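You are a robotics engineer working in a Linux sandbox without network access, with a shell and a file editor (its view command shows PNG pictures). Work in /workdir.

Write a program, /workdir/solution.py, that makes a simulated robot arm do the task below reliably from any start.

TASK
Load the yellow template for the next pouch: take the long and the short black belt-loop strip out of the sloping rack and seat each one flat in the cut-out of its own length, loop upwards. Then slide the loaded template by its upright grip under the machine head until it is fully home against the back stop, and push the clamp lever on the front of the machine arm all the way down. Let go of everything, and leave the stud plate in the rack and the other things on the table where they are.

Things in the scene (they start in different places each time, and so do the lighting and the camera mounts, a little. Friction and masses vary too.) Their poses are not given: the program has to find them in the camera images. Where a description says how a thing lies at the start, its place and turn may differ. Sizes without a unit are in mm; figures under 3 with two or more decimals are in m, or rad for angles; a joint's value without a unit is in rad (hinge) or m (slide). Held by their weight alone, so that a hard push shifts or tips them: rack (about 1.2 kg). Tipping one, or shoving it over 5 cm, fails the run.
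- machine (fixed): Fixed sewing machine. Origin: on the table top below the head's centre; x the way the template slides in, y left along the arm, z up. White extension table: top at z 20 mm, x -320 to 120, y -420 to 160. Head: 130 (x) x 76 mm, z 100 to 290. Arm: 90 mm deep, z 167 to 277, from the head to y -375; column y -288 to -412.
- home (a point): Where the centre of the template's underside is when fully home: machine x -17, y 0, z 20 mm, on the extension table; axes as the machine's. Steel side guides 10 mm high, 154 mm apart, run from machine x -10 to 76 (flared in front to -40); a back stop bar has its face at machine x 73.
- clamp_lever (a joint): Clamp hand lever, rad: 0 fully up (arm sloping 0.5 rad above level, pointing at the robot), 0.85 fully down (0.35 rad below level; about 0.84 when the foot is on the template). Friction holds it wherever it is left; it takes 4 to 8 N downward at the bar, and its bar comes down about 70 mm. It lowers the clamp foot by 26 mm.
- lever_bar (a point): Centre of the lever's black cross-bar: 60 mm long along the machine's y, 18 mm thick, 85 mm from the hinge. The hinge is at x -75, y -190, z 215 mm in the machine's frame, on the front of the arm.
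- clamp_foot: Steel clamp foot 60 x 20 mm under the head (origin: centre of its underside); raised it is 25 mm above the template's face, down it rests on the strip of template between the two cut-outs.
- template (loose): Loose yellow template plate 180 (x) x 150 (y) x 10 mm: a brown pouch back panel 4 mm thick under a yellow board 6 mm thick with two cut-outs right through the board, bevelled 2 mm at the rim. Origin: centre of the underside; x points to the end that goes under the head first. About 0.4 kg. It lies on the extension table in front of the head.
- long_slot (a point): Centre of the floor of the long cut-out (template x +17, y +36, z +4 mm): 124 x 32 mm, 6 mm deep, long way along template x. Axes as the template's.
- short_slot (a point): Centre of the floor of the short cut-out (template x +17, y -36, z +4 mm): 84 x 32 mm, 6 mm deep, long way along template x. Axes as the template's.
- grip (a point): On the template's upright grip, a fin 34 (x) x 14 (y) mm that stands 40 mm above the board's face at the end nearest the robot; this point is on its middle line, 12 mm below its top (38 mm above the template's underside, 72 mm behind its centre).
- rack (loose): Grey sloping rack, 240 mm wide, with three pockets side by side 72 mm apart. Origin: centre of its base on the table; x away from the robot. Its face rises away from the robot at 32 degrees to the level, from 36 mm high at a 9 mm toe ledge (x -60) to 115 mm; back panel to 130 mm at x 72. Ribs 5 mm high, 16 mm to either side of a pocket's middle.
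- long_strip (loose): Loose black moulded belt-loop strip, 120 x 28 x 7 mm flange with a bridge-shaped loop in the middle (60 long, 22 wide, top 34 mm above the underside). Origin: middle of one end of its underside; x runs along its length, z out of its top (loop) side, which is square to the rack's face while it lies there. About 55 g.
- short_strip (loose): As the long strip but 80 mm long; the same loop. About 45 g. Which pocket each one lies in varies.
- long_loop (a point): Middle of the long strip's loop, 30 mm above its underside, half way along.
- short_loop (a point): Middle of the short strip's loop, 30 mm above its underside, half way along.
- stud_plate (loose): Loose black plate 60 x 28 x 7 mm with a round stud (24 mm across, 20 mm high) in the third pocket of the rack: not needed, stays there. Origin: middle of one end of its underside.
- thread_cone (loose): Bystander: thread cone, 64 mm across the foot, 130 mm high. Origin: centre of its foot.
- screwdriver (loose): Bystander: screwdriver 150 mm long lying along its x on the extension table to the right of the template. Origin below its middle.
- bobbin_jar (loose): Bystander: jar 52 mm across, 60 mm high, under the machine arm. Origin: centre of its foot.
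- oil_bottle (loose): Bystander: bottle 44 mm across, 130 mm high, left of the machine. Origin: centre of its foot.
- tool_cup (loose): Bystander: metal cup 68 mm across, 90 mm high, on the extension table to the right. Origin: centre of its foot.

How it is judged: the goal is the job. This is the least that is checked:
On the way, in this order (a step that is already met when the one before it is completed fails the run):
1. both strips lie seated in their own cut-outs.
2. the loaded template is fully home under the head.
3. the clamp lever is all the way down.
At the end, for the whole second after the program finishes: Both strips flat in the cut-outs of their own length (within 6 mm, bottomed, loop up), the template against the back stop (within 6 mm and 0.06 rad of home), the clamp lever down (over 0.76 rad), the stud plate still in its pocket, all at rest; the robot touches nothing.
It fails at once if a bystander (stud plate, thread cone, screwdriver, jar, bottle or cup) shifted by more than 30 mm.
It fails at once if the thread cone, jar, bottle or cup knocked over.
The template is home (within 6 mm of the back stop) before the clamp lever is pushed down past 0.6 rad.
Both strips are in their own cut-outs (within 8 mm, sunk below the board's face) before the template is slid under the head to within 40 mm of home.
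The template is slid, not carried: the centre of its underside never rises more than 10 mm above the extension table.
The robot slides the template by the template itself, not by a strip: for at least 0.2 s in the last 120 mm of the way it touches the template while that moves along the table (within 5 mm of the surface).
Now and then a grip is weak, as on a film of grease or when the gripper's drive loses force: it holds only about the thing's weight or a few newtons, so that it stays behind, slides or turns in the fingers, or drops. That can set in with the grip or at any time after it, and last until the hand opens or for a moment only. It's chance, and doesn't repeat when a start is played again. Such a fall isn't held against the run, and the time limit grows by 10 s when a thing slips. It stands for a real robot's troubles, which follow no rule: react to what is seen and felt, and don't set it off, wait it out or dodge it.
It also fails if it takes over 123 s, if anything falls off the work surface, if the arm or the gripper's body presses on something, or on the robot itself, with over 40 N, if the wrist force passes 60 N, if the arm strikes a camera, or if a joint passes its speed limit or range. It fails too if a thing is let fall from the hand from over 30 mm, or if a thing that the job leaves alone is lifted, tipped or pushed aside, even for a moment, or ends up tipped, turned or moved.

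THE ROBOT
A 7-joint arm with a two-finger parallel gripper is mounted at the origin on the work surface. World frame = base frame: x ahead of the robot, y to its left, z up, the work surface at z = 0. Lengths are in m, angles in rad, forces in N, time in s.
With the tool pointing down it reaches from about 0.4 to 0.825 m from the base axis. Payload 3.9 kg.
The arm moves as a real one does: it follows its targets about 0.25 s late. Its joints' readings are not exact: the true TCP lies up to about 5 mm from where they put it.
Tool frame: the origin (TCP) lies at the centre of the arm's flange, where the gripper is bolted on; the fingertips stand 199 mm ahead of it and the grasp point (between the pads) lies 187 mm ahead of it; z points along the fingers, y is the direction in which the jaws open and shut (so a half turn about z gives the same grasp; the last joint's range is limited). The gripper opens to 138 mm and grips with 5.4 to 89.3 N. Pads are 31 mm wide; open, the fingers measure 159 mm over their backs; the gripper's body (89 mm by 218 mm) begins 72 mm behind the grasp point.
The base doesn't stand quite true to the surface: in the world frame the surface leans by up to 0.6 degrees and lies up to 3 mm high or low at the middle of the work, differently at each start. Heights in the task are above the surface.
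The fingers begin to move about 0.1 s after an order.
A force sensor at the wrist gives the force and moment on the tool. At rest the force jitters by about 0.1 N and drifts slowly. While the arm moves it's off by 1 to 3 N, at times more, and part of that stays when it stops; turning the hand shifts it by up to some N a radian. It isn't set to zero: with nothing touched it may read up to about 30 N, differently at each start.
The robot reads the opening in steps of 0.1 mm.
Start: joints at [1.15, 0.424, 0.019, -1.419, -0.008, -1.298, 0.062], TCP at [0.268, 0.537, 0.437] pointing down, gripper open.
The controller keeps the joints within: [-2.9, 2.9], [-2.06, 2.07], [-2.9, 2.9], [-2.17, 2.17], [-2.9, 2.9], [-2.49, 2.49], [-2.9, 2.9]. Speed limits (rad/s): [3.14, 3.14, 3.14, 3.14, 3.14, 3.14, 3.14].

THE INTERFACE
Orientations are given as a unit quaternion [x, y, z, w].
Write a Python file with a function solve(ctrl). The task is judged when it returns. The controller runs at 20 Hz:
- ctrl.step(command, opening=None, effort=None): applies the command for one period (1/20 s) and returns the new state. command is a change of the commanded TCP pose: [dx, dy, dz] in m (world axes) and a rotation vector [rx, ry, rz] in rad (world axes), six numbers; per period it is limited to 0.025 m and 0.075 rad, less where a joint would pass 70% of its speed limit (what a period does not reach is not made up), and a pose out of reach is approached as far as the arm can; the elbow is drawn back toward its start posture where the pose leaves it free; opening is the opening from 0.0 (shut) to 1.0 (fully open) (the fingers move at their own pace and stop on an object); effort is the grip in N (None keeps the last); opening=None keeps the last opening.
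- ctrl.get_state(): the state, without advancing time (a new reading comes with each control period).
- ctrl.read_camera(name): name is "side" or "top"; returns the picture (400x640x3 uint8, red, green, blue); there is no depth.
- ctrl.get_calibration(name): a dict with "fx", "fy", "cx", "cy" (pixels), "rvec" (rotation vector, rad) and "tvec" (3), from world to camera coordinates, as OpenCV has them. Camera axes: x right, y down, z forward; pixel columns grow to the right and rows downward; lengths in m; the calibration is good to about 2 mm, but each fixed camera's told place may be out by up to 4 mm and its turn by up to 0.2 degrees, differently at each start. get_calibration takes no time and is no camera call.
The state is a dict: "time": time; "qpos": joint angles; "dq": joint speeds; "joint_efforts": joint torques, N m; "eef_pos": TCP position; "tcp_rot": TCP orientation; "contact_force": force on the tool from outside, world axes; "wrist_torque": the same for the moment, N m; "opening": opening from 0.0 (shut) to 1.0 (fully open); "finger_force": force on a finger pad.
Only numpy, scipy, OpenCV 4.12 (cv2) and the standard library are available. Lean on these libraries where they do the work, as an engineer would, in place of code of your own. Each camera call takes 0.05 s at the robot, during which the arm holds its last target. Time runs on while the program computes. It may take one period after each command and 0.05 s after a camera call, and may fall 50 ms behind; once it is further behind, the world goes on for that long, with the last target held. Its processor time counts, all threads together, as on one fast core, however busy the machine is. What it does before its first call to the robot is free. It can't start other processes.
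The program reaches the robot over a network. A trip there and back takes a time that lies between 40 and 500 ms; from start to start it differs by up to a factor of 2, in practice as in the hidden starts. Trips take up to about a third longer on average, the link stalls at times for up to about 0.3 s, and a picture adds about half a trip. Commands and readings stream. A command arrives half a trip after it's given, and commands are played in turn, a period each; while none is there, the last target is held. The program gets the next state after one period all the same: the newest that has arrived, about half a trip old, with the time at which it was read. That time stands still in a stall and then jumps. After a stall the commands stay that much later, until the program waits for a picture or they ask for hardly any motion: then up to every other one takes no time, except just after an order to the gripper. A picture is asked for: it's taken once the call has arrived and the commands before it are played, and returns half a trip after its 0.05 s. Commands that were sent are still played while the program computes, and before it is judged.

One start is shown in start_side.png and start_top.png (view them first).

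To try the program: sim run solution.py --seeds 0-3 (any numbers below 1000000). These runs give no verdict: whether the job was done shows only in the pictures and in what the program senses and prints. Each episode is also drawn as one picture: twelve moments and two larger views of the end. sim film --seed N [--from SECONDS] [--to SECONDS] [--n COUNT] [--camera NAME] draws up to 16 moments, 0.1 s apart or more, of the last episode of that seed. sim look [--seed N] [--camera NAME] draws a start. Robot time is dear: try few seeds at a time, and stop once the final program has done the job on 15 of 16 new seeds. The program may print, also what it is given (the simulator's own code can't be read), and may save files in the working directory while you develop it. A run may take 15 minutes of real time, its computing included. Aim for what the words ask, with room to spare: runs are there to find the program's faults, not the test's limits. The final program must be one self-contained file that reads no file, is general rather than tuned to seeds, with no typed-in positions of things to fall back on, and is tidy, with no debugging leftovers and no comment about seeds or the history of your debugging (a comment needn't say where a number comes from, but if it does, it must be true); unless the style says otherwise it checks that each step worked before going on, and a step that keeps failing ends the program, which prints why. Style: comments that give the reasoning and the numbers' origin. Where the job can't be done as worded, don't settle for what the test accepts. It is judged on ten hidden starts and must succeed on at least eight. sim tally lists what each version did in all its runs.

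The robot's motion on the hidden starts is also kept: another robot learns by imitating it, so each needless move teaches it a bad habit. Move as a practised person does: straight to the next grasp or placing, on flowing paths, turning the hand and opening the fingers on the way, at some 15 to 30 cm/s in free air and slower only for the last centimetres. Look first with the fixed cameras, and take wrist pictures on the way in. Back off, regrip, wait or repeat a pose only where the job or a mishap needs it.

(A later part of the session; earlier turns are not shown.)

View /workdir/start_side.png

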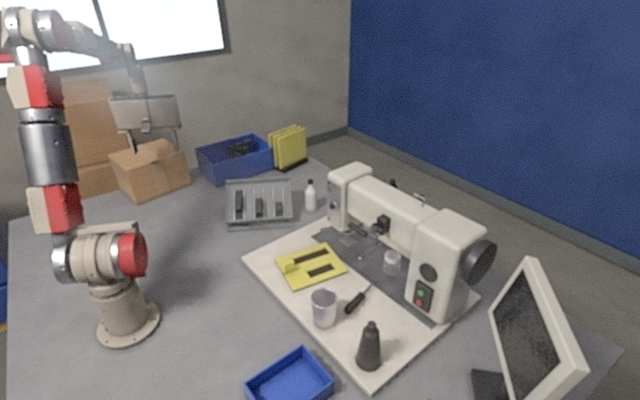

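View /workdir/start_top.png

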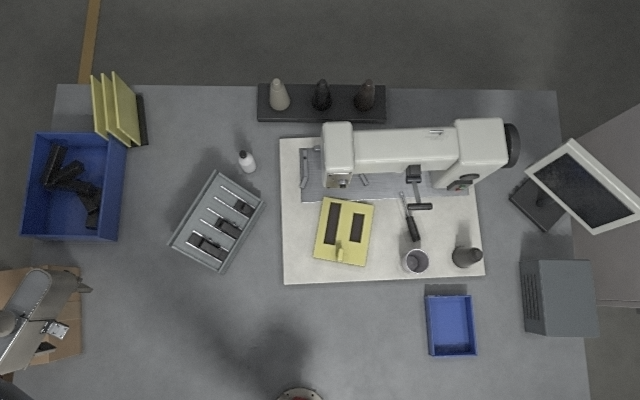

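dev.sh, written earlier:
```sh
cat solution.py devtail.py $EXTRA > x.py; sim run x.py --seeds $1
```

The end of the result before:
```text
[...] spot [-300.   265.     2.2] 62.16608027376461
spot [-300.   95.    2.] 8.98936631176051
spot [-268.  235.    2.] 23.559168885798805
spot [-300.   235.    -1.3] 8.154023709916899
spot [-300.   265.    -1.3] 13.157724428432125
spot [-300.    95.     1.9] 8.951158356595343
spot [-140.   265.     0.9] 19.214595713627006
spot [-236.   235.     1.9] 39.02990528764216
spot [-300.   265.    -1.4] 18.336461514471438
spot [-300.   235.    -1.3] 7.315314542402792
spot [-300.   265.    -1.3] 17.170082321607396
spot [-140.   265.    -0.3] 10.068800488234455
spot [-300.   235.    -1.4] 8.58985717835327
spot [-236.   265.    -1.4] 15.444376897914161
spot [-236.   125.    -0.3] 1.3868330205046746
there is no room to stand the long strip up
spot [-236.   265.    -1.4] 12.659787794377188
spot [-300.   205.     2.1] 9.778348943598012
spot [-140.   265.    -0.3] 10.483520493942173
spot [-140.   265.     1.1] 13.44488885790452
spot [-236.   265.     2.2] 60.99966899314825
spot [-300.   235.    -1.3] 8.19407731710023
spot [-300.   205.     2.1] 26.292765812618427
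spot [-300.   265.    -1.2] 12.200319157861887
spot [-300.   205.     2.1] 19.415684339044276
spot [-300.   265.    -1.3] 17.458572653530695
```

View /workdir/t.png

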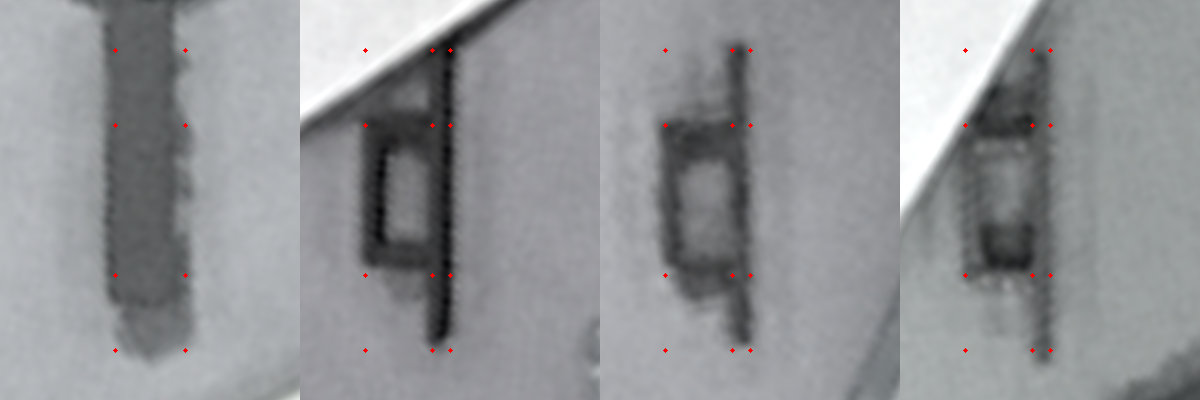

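```bash
cd /workdir && wc -l solution.py && cat -n solution.py | sed -n 1,480p
```

```bash
cd /workdir && cat -n solution.py | sed -n 481,800p
```

```bash
cd /workdir && cat -n solution.py | sed -n '801,$p'; cat dev.sh devtail.py inj_drop.py; sim tally
```

```text
1058 solution.py
     1	"""Load two belt-loop strips into a sewing template, slide it home and clamp it.
     2	
     3	Everything is located in the top camera's picture by fitting the shapes that the task
     4	gives. Camera and arm each have errors of several mm, more than the cut-outs forgive
     5	(2 mm play + 2 mm bevel), so the hand is looked at twice on the way in: its top plate
     6	above the rack, and the nose of the held strip beside the template. Heights are found
     7	by touch.
     8	
     9	Frames are 4x4 matrices in m. Shapes and offsets are written in mm, as in the task.
    10	The hand frame has its origin at the grasp point, z up the tool and y across the jaws.
    11	"Lean" tips a frame's z back toward its -x, so that its +x end (the nose) rises.
    12	"""
    13	import itertools
    14	from collections import Counter, deque, namedtuple
    15	
    16	import cv2
    17	import numpy as np
    18	from scipy.ndimage import gaussian_filter1d, map_coordinates
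    19	from scipy.optimize import least_squares
    20	from scipy.spatial.transform import Rotation
    21	
    22	cv2.setNumThreads(1)    # processor time counts over all threads
    23	
    24	MM = 1e-3
    25	DEG = np.pi / 180
    26	UP = np.array([0.0, 0.0, 1.0])
    27	PERIOD = 0.05
    28	ATTEMPTS = 4            # at any one step, before the program gives up
    29	
    30	
    31	class Failure(Exception):
    32	    """The job cannot go on; the message says why."""
    33	
    34	
    35	# ------------------------------------------------------------------------ frames
    36	
    37	def pose(xyz=(0, 0, 0), yaw=0.0, pitch=0.0, roll=0.0):
    38	    frame = np.eye(4)
    39	    frame[:3, :3] = Rotation.from_euler("ZYX", [yaw, pitch, roll]).as_matrix()
    40	    frame[:3, 3] = xyz
    41	    return frame
    42	
    43	
    44	def at(x=0.0, y=0.0, z=0.0, yaw=0.0, lean=0.0):
    45	    """A frame given in mm."""
    46	    return pose(np.array([x, y, z]) * MM, yaw, -lean)
    47	
    48	
    49	def apply(frame, points):
    50	    return np.asarray(points) @ frame[:3, :3].T + frame[:3, 3]
    51	
    52	
    53	def shifted(frame, offset):
    54	    """The frame moved by a world vector."""
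    55	    return pose(offset) @ frame
    56	
    57	
    58	def raised(frame, mm):
    59	    return shifted(frame, mm * MM * UP)
    60	
    61	
    62	def yaw_of(frame):
    63	    return np.arctan2(frame[1, 0], frame[0, 0])
    64	
    65	
    66	def lean_of(frame):
    67	    return np.arcsin(frame[2, 0])
    68	
    69	
    70	def relative(base, frame):
    71	    """x, y (mm) and yaw of a frame as seen from base."""
    72	    local = np.linalg.inv(base) @ frame
    73	    return local[0, 3] / MM, local[1, 3] / MM, yaw_of(local)
    74	
    75	
    76	def grid(xs, ys, z):
    77	    return np.array([(x, y, z) for x in xs for y in ys], float) * MM
    78	
    79	
    80	# ------------------------------------------------------------- sizes from the task
    81	
    82	Strip = namedtuple("Strip", "name length slot_y")   # a strip's frame: middle of its underside
    83	LONG, SHORT = Strip("long strip", 120, 36), Strip("short strip", 80, -36)
    84	STUD_LENGTH = 60
    85	LOOP_WIDTH, FIN_WIDTH = 22, 14
    86	RACK_SLOPE = 32 * DEG
    87	RACK_FACE = at(-60, 0, 36, lean=RACK_SLOPE)         # origin at the toe ledge, x up the slope
    88	POCKETS = (-72, 0, 72)
    89	RIBS = [y + side for y in POCKETS for side in (-18, 18)]    # middle lines; the flanks are at 16
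    90	HOME = at(-17, 0, 20)
    91	
    92	
    93	def slot_of(strip):
    94	    return at(17, strip.slot_y, 4)
    95	
    96	
    97	def lever_bar(angle):
    98	    """Centre of the lever's bar in the machine's frame, mm."""
    99	    return np.array([-75 - 85 * np.cos(0.5 - angle), -190, 215 + 85 * np.sin(0.5 - angle)])
   100	
   101	
   102	# ------------------------------------------------------------ tools for pictures
   103	
   104	class View:
   105	    """A picture with its calibration and the channels that the models are fitted to."""
   106	
   107	    def __init__(self, picture, calibration):
   108	        self.rotation = Rotation.from_rotvec(calibration["rvec"]).as_matrix()
   109	        self.translation = np.asarray(calibration["tvec"], float)
   110	        self.focal = np.array([calibration["fx"], calibration["fy"]])
   111	        self.centre = np.array([calibration["cx"], calibration["cy"]])
   112	        self.eye = -self.rotation.T @ self.translation
   113	        rgb = picture.astype(np.float32)
   114	        grey = cv2.cvtColor(rgb, cv2.COLOR_RGB2GRAY) + 10   # the 10 tames the noise in the black
   115	        level = cv2.GaussianBlur(grey, (0, 0), 1.0)
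   116	        self.grey = grey
   117	        self.light = np.log(grey)       # steps in it do not depend on how bright the lamps are
   118	        self.yellow = rgb[..., :2].min(axis=2) - rgb[..., 2]
   119	        self.yellowish = np.clip(self.yellow / level / 0.3, 0, 1)   # 1 on the board, also in shadow
   120	        self.bluish = (rgb[..., 2] - rgb[..., 0]) / level
   121	
   122	    def project(self, points):
   123	        seen = points @ self.rotation.T + self.translation
   124	        return seen[..., :2] / seen[..., 2:] * self.focal + self.centre
   125	
   126	    def on_plane(self, pixel, origin, normal):
   127	        """The point of a plane that is seen at this pixel."""
   128	        ray = np.append((pixel - self.centre) / self.focal, 1.0) @ self.rotation
   129	        return self.eye + ray * ((origin - self.eye) @ normal) / (ray @ normal)
   130	
   131	    def on_level(self, pixel, z):
   132	        return self.on_plane(pixel, z * UP, UP)
   133	
   134	    def read(self, image, frame, points):
   135	        return sample(image, self.project(apply(frame, points)))
   136	
   137	
   138	def sample(image, pixels):
   139	    return map_coordinates(image, [pixels[..., 1], pixels[..., 0]], order=1, mode="nearest")
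   140	
   141	
   142	def search(view, guesses, radius, *cues):
   143	    """Coarse search: slide each guessed frame up to radius pixels; return the best and its score.
   144	
   145	    A cue is (image, model points where it should be high, model points where it should be low).
   146	    """
   147	    best, best_score = None, -np.inf
   148	    for guess in guesses:
   149	        scores = 0
   150	        for image, high, low in cues:
   151	            world = apply(guess, np.vstack([high, low]))
   152	            pixels = np.rint(view.project(world)).astype(int)
   153	            corner = pixels.min(axis=0)
   154	            size = pixels.max(axis=0) - corner + 1
   155	            kernel = np.zeros(size[::-1], np.float32)
   156	            np.add.at(kernel, tuple((pixels - corner).T[::-1]),
   157	                      np.r_[np.full(len(high), 1 / len(high)), np.full(len(low), -1 / len(low))])
   158	            window = cv2.getRectSubPix(image, (size + 2 * radius).tolist(), (corner + (size - 1) / 2).tolist())
   159	            scores = scores + cv2.matchTemplate(window, kernel, cv2.TM_CCORR)
   160	        _, score, _, peak = cv2.minMaxLoc(scores)
   161	        if score > best_score:
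   162	            middle = world.mean(axis=0)
   163	            moved = view.on_level(view.project(middle) + peak - radius, middle[2])
   164	            best, best_score = shifted(guess, moved - middle), score
   165	    return best, best_score
   166	
   167	
   168	# Points on edges, with their directions. Seen from above, the image is higher on an edge's left.
   169	Edges = namedtuple("Edges", "points along")
   170	
   171	
   172	def edges(segments, spacing):
   173	    points, along = [], []
   174	    for a, b in np.array(segments, float):
   175	        length = np.linalg.norm(b - a)
   176	        count = max(1, round(length / spacing))
   177	        points += [a + (b - a) * (i + 0.5) / count for i in range(count)]
   178	        along += [(b - a) / length] * count
   179	    return Edges(np.array(points) * MM, np.array(along))
   180	
   181	
   182	def rectangle(x, y, length, width, z, hole=False):
   183	    """Right, front, left and rear side, less 4 mm at the corners, which blur rounds off."""
   184	    a, b, cut = length / 2, width / 2, 4
   185	    sides = [((x - a + cut, y - b, z), (x + a - cut, y - b, z)),
   186	             ((x + a, y - b + cut, z), (x + a, y + b - cut, z)),
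   187	             ((x + a - cut, y + b, z), (x - a + cut, y + b, z)),
   188	             ((x - a, y + b - cut, z), (x - a, y - b + cut, z))]
   189	    return [side[::-1] for side in sides] if hole else sides
   190	
   191	
   192	def flanks(model, gap):
   193	    """Points gap mm to the high side and to the low side of the edges."""
   194	    across = np.cross(UP, model.along) * gap * MM
   195	    return model.points + across, model.points - across
   196	
   197	
   198	def find_edges(view, image, frame, model, reach, min_step):
   199	    """Steepest rise within reach pixels across each model point: (pixels, normals, found)."""
   200	    pixels = view.project(apply(frame, model.points))
   201	    tangent = view.project(apply(frame, model.points + model.along * MM)) - pixels
   202	    tangent /= np.linalg.norm(tangent, axis=1, keepdims=True)
   203	    normal = tangent[:, ::-1] * [1, -1]
   204	    steps = np.arange(-reach - 1, reach + 1.01, 0.25)
   205	    lines = pixels[:, None] + steps[:, None] * normal[:, None]
   206	    profile = np.mean([sample(image, lines + k * tangent[:, None]) for k in (-1, 0, 1)], axis=0)
   207	    slope = 4 * gaussian_filter1d(profile, 2.5, axis=1, order=1, mode="nearest")    # per pixel
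   208	    peak = slope[:, 3:-3].argmax(axis=1) + 3
   209	    before, top, after = (slope[np.arange(len(peak)), peak + k] for k in (-1, 0, 1))
   210	    found = (top > min_step) & (top >= before) & (top >= after)
   211	    offset = steps[peak] + 0.125 * (before - after) / np.minimum(before - 2 * top + after, -1e-6)
   212	    return pixels + offset[:, None] * normal, normal, found
   213	
   214	
   215	def fit_edges(view, image, frame, model, min_step, reaches=(3, 2, 1.5), turn=True):
   216	    """Sub-pixel fit in the frame's own plane; returns it and the share of points that agree."""
   217	    for reach in reaches:
   218	        hits, normal, found = find_edges(view, image, frame, model, reach, min_step)
   219	        if found.sum() < 6:
   220	            return frame, 0.0
   221	
   222	        def moved(x):
   223	            return frame @ at(x[0], x[1], yaw=x[2] / 100 if turn else 0)
   224	
   225	        def misfit(x):
   226	            return ((view.project(apply(moved(x), model.points)) - hits) * normal).sum(axis=1)[found]
   227	
   228	        fit = least_squares(misfit, np.zeros(2 + turn), loss="cauchy", f_scale=reach / 4)
   229	        frame = moved(fit.x)
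   230	    return frame, np.sum(np.abs(fit.fun) < 0.8) / len(found)
   231	
   232	
   233	# -------------------------------------------------------------- finding the things
   234	
   235	BOARD_SIDES = rectangle(0, 0, 180, 150, 9)
   236	TEMPLATE_EDGES = edges(BOARD_SIDES + [side for strip in (LONG, SHORT) for side in
   237	                                      rectangle(17, strip.slot_y, strip.length + 4, 32, 7, hole=True)], 6)
   238	# The parts of the extension table's rim that the machine does not hide.
   239	TABLE_EDGES = edges([((-320, 155, 20), (-320, -415, 20)), ((115, 160, 20), (-315, 160, 20)),
   240	                     ((-315, -420, 20), (-130, -420, 20)), ((120, 70, 20), (120, 155, 20))], 10)
   241	
   242	
   243	def find_template(view):
   244	    """Try the board's pattern on every large yellow patch (spare boards stand about, too)."""
   245	    count, _, stats, centres = cv2.connectedComponentsWithStats((view.yellowish > 0.6).astype(np.uint8))
   246	    guesses = [pose(view.on_level(centres[i], 20 * MM), yaw)
   247	               for i in range(1, count) if stats[i, cv2.CC_STAT_AREA] > 1200
   248	               for yaw in np.arange(-1, 1.01, 0.06)]
   249	    if not guesses:
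   250	        raise Failure("nothing yellow is in view")
   251	    template, _ = search(view, guesses, 20, (view.yellowish, *flanks(TEMPLATE_EDGES, 6)))
   252	    template, agreement = fit_edges(view, view.yellow, template, TEMPLATE_EDGES, 3)
   253	    if agreement < 0.5:
   254	        raise Failure("the template was not found")
   255	    return template
   256	
   257	
   258	def track_template(view, expected, radius=5, turn=0.08):
   259	    """The template near where it is expected, by its outline, of which the hand or head hides part."""
   260	    outline = edges(BOARD_SIDES, 6)
   261	    guesses = [expected @ at(yaw=yaw) for yaw in np.arange(-turn, turn + 0.01, 0.02)]
   262	    template, _ = search(view, guesses, radius, (view.yellowish, *flanks(outline, 6)))
   263	    template, agreement = fit_edges(view, view.yellow, template, outline, 3, (2, 1.5))
   264	    return template if agreement > 0.3 else None
   265	
   266	
   267	def find_machine(view, template):
   268	    """The white extension table, searched for around the template that lies on it."""
   269	    guesses = [template @ at(z=-20, yaw=turn) @ at(170) for turn in np.arange(-0.45, 0.46, 0.02)]
   270	    machine, _ = search(view, guesses, 25, (cv2.GaussianBlur(view.light, (0, 0), 1.0), *flanks(TABLE_EDGES, 5)))
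   271	    machine, agreement = fit_edges(view, view.light, machine, TABLE_EDGES, 0.02, (4, 2, 1.5))
   272	    if agreement < 0.45:
   273	        raise Failure("the machine was not found")
   274	    return machine
   275	
   276	
   277	def search_rack(view, machine):
   278	    """Six bright ribs with dark parts between them.
   279	
   280	    The ribs alone repeat every 36 mm, and under glare the parts alone are not dark,
   281	    so both cues are added.
   282	    """
   283	    ridges = cv2.morphologyEx(view.light, cv2.MORPH_TOPHAT, np.ones((5, 5), np.uint8))
   284	    ridges = cv2.GaussianBlur(np.minimum(ridges, 0.25), (0, 0), 0.8)
   285	    blobs = cv2.morphologyEx(cv2.medianBlur(view.light, 3), cv2.MORPH_BLACKHAT, np.ones((15, 15), np.uint8))
   286	    blobs = 0.4 * np.minimum(blobs, 0.6)
   287	
   288	    def on_face(*parts):
   289	        return apply(RACK_FACE, np.vstack(parts))
   290	
   291	    whole, filled, upper = range(5, 121, 5), range(5, STUD_LENGTH, 5), range(90, 121, 5)
   292	    across = [y + k for y in POCKETS for k in (-9, 0, 9)]
   293	    cues = ((ridges, on_face(grid(whole, RIBS, 4)),
   294	             on_face(grid(whole, (-105, -36, 36, 105), 0), grid(upper, POCKETS, 0), grid((129, 132, 135), RIBS, 0))),
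   295	            (blobs, on_face(grid(filled, across, 7)),
   296	             on_face(grid(filled, (-105, -40, -32, 32, 40, 105), 0), grid((-6, -3, 128, 133), across, 5))))
   297	    guesses = []
   298	    for bearing in np.arange(-1.2, 1.21, 0.24):     # along the middle of the arm's reach
   299	        place = pose(yaw=bearing) @ at(610)
   300	        if not -420 < relative(machine, place)[1] < 200:
   301	            guesses += [place @ at(yaw=turn) for turn in np.arange(-1.0, 1.01, 0.07)]
   302	    rack, _ = search(view, guesses, 55, *cues)
   303	    return search(view, [rack @ at(yaw=turn) for turn in np.arange(-0.15, 0.16, 0.015)], 16, *cues)[0]
   304	
   305	
   306	def find_rack(view, machine):
   307	    """The rack's frame and, for each part's length, the y of its pocket."""
   308	    rack = search_rack(view, machine)
   309	    heights = np.arange(40, 140)
   310	
   311	    def end_evidence(y):
   312	        """A part ends at a step from dark to light beyond which the pocket is blank."""
   313	        lines = grid(heights, (y - 7, y, y + 7), 7)
   314	        light = view.read(view.light, rack @ RACK_FACE, lines).reshape(-1, 3).mean(axis=1)
   315	        step = np.zeros(len(heights))
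   316	        step[4:-6] = np.minimum(light[7:-3], light[10:]) - np.minimum(light[:-10], light[3:-7])
   317	        step = np.tanh(step / 0.3)      # under glare the loop's edges would outvote the faint ends
   318	        return step - [np.abs(step[i + 10:]).max(initial=0) for i in range(len(heights))]
   319	
   320	    evidence = np.array([end_evidence(y) for y in POCKETS])
   321	    orders = list(itertools.permutations((LONG.length, SHORT.length, STUD_LENGTH)))
   322	    slides = np.arange(-10, 13)
   323	    scores = np.array([[evidence[range(3), np.add(order, slide - heights[0])].sum() for slide in slides]
   324	                       for order in orders])
   325	    best, slide = np.unravel_index(scores.argmax(), scores.shape)
   326	    if scores.max() < np.sort(scores.max(axis=1))[-2] + 0.3:
   327	        raise Failure("the parts in the rack cannot be told apart")
   328	    pockets = dict(zip(orders[best], POCKETS))
   329	
   330	    # The ribs give the sideways place and the turn, the parts' upper ends the place up the slope.
   331	    ribs = edges([side for y in RIBS for side in rectangle(64, y, 118, 6, 4)[::2]], 8)
   332	    ends = edges([((length, y + 11, 7), (length, y - 11, 7)) for length, y in pockets.items()], 2)
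   333	    model = Edges(apply(RACK_FACE, np.vstack([ribs.points, ends.points])),
   334	                  np.vstack([ribs.along, ends.along]) @ RACK_FACE[:3, :3].T)
   335	    rack, agreement = fit_edges(view, view.light, rack @ at(slides[slide] * np.cos(RACK_SLOPE)), model, 0.02, (2, 1.5))
   336	    if agreement < 0.4:
   337	        raise Failure("the rack was not found")
   338	    return rack, pockets
   339	
   340	
   341	def find_bottle(view, machine, rack):
   342	    """A dark cap above a white shoulder, left of the machine; None if none is seen there."""
   343	    spots = apply(machine, grid(range(-200, 141, 3), range(185, 420, 3), 0))
   344	    in_rack = np.abs(apply(np.linalg.inv(rack), spots) / MM - (5, 0, 0))
   345	    spots = spots[(in_rack[:, 0] > 85) | (in_rack[:, 1] > 135)]
   346	    towards = view.eye - spots.mean(axis=0)
   347	
   348	    def ring(radius, z, degrees):
   349	        angles = np.radians(degrees) + np.arctan2(towards[1], towards[0])
   350	        points = np.c_[radius * np.cos(angles), radius * np.sin(angles), np.full(len(angles), z)] * MM
   351	        return sample(view.light, view.project(spots[:, None] + points))
   352	
   353	    cap = np.median(ring(5, 128, range(0, 360, 72)), axis=1)
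   354	    around = np.sort(ring(17, 128, range(0, 360, 36)), axis=1)[:, 3]
   355	    shoulder = ring(16, 98, (-50, 0, 50)).mean(axis=1)
   356	    beside = np.maximum(ring(34, 90, (70, 100)).mean(axis=1), ring(34, 90, (-70, -100)).mean(axis=1))
   357	    # The weakest of three contrasts counts: shadows and edges match one or two of them.
   358	    score = np.min([around - cap, (shoulder - cap) / 2, shoulder - beside + 0.2], axis=0)
   359	    return pose(spots[score.argmax()]) if score.max() > 0.16 else None
   360	
   361	
   362	def sighting_error(view, seen, expected, point):
   363	    """Level vector from where a frame's point (mm) is seen to where the arm's readings put it."""
   364	    point = np.multiply(point, MM)
   365	    return apply(expected, point) - view.on_level(view.project(apply(seen, point)), apply(expected, point)[2])
   366	
   367	
   368	def plate_error(view, hand):
   369	    """Sighting error of the blue-grey inset in the gripper's cream top, or None.
   370	
   371	    The inset is 210 x 48 mm and 185 mm above the grasp point, as measured in pictures of the hand.
   372	    """
   373	    arc = np.radians(np.arange(0, 91, 22.5))
   374	    corner = np.c_[3 + 21 * np.cos(arc), 84 + 21 * np.sin(arc)]
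   375	    end = [(24, 45), *corner, *(corner[::-1] * (-1, 1)), (-24, 45)]     # the wrist hides the middle
   376	    model = edges([((s * a[0], s * a[1], 185), (s * b[0], s * b[1], 185))
   377	                   for s in (1, -1) for a, b in zip(end, end[1:])], 4)
   378	    # Clipped, or the red wrist would drown the faint difference between inset and rim.
   379	    inset = np.median(view.read(view.bluish, hand, grid((-8, 0, 8), (-90, -80, -70, 70, 80, 90), 185)))
   380	    image = np.clip(view.bluish, inset - 0.12, inset + 0.05).astype(np.float32)
   381	    seen, _ = search(view, [hand], 6, (image, *flanks(model, 4)))
   382	    seen, agreement = fit_edges(view, image, seen, model, 0.005, (2, 1.5), turn=False)
   383	    return sighting_error(view, seen, hand, (0, 0, 185)) if agreement > 0.25 else None
   384	
   385	
   386	def nose_error(view, expected, strip):
   387	    """Sighting error of a held strip, by its front 20 mm, dark on a light ground; or None."""
   388	    tip = strip.length / 2
   389	    model = edges([((tip - 3, -14, 3.5), (tip - 20, -14, 3.5)), ((tip, 11, 0), (tip, -11, 0)),
   390	                   ((tip - 20, 14, 3.5), (tip - 3, 14, 3.5))], 2.5)
   391	    seen, _ = search(view, [expected], 6, (view.light, *flanks(model, 4)))
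   392	    seen, agreement = fit_edges(view, view.grey, seen, model, 8, (2, 1.5), turn=False)
   393	    return sighting_error(view, seen, expected, (tip, 0, 0)) if agreement > 0.65 else None
   394	
   395	
   396	def overhangs(view, template, strip):
   397	    """How far (mm) the dark reaches past a cut-out's right, front, left and rear side; nan if hidden."""
   398	    result = []
   399	    for side in rectangle(17, strip.slot_y, strip.length + 4, 32, 8, hole=True):
   400	        model = edges([side], 3)
   401	        hits, _, found = find_edges(view, view.grey, template, model, 4, 8)
   402	        points = np.array([view.on_level(hit, template[2, 3] + 8 * MM) for hit in hits])
   403	        beyond = (apply(np.linalg.inv(template), points) - model.points) @ np.cross(UP, model.along[0])
   404	        found &= sample(view.yellowish, view.project(apply(template, flanks(model, 8)[0]))) > 0.3
   405	        result.append(np.median(beyond[found]) / MM if found.mean() > 0.3 else np.nan)
   406	    return np.array(result)
   407	
   408	
   409	def lies_within(view, template, strip):
   410	    """Nothing sticks out of the cut-out. Seated strips measured up to 2 mm, ones on the rim 4 mm or more."""
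   411	    sides = overhangs(view, template, strip)
   412	    return np.all(sides[:3] < 2.9) and not sides[3] >= 2.9      # the hand may hide the rear
   413	
   414	
   415	def brownness(view, template, strip):
   416	    """The bare floor of a cut-out is brown; a strip in it is black."""
   417	    middle = grid(range(-25, 26, 5), (-3, 0, 3), 0)
   418	    return -view.read(view.bluish, template @ slot_of(strip), middle).mean()
   419	
   420	
   421	def unchanged(view, before, lying, strip):
   422	    """Whether the place where a strip lay still looks as it did."""
   423	    patch = grid(np.arange(-strip.length / 2, strip.length / 2 + 15, 3), range(-21, 22, 3), 7)
   424	    then = before.read(before.light, lying, patch)
   425	    return max(np.corrcoef(then, view.read(view.light, lying @ at(x, y), patch))[0, 1]
   426	               for x in (-3, 0, 3) for y in (-4, -2, 0, 2, 4)) > 0.8
   427	
   428	
   429	def find_fallen(view, before, surfaces, strip):
   430	    """Look for a strip in what has turned dark since the first picture: (frame, on its side) or None.
   431	
   432	    surfaces: (frame, x range, y range) of what it may lie on, topmost first. For a strip
   433	    on its side, the frame's z is still up and its y points from the flange to the loop.
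   434	    """
   435	    dark = np.clip(cv2.morphologyEx(view.light, cv2.MORPH_BLACKHAT, np.ones((23, 23), np.uint8)) / 0.45, 0, 1)
   436	    fresh = np.minimum(dark, np.clip(cv2.GaussianBlur(before.light - view.light, (0, 0), 0.7) / 0.45, 0, 1))
   437	    half = strip.length / 2
   438	    along, loop = np.arange(3 - half, half, 4), range(-26, 27, 4)
   439	    shapes = {      # on its side -> points on the strip, points around it
   440	        False: (grid(along, (-10, -5, 0, 5, 10), 10),
   441	                flanks(edges(rectangle(0, 0, strip.length, 28, 10, hole=True), 4), 7)[0]),
   442	        True: (np.vstack([grid(along, (3,), 18), grid(loop, (30,), 16), grid((-26, 26), range(9, 27, 4), 16)]),
   443	               np.vstack([grid(along, (-8,), 14), grid(loop, (42,), 12), grid(range(-14, 15, 3), (17,), 12),
   444	                          grid((-42, 42), range(17, 36, 4), 12), grid((-half - 7, half + 7), (0, 3, 6), 14)]))}
   445	
   446	    def resting_at(pixel):
   447	        for frame, xs, ys in surfaces:
   448	            x, y, _ = apply(np.linalg.inv(frame), view.on_plane(pixel, frame[:3, 3], frame[:3, 2])) / MM
   449	            if xs[0] < x < xs[1] and ys[0] < y < ys[1]:
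   450	                return frame @ at(x, y)
   451	        return None
   452	
   453	    count, _, stats, centres = cv2.connectedComponentsWithStats((fresh > 0.45).astype(np.uint8))
   454	    largest = [i for i in np.argsort(-stats[:, cv2.CC_STAT_AREA]) if i > 0 and stats[i, cv2.CC_STAT_AREA] > 25]
   455	    places = [place for place in map(resting_at, centres[largest]) if place is not None][:4]
   456	    found, best = None, 0.3
   457	    for on_side, shape in shapes.items():
   458	        # Over a cut-out the strip darkens nothing, so plain darkness counts a little as well.
   459	        cues = (fresh, *shape), (0.2 * dark, *shape)
   460	        turns = np.arange(-np.pi, np.pi, 0.04) if on_side else np.arange(-1.2, np.pi - 1.2, 0.04)
   461	        rough, _ = search(view, [place @ at(yaw=turn) for place in places for turn in turns[::3]], 16, *cues)
   462	        place = None if rough is None else resting_at(view.project(rough[:3, 3]))
   463	        if place is not None:
   464	            frame, score = search(view, [place @ at(yaw=turn) for turn in turns], 3, *cues)
   465	            print("fallen", on_side, score)
   466	            if score > best:
   467	                found, best = (frame, on_side), score
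   468	    return found
   469	
   470	
   471	# ----------------------------------------------------------------- paths and room
   472	
   473	GRASP_TO_FLANGE = 187 * MM
   474	FAST, BRISK, CAREFUL = 0.32, 0.22, 0.13     # peak speeds, m/s
   475	TURN_SPEED, ACCELERATION = 1.3, 1.2         # rad/s (the controller allows 1.5) and m/s^2
   476	# The elbow's limit keeps the wrist away from the shoulder, and so limits how far the hand can
   477	# lean toward the robot. All three are from the arm's joint and TCP readings.
   478	SHOULDER = 0.234 * UP
   479	WRIST = (GRASP_TO_FLANGE + 0.144) * UP      # in the hand's frame
   480	LEAST_STRETCH = 0.42
```

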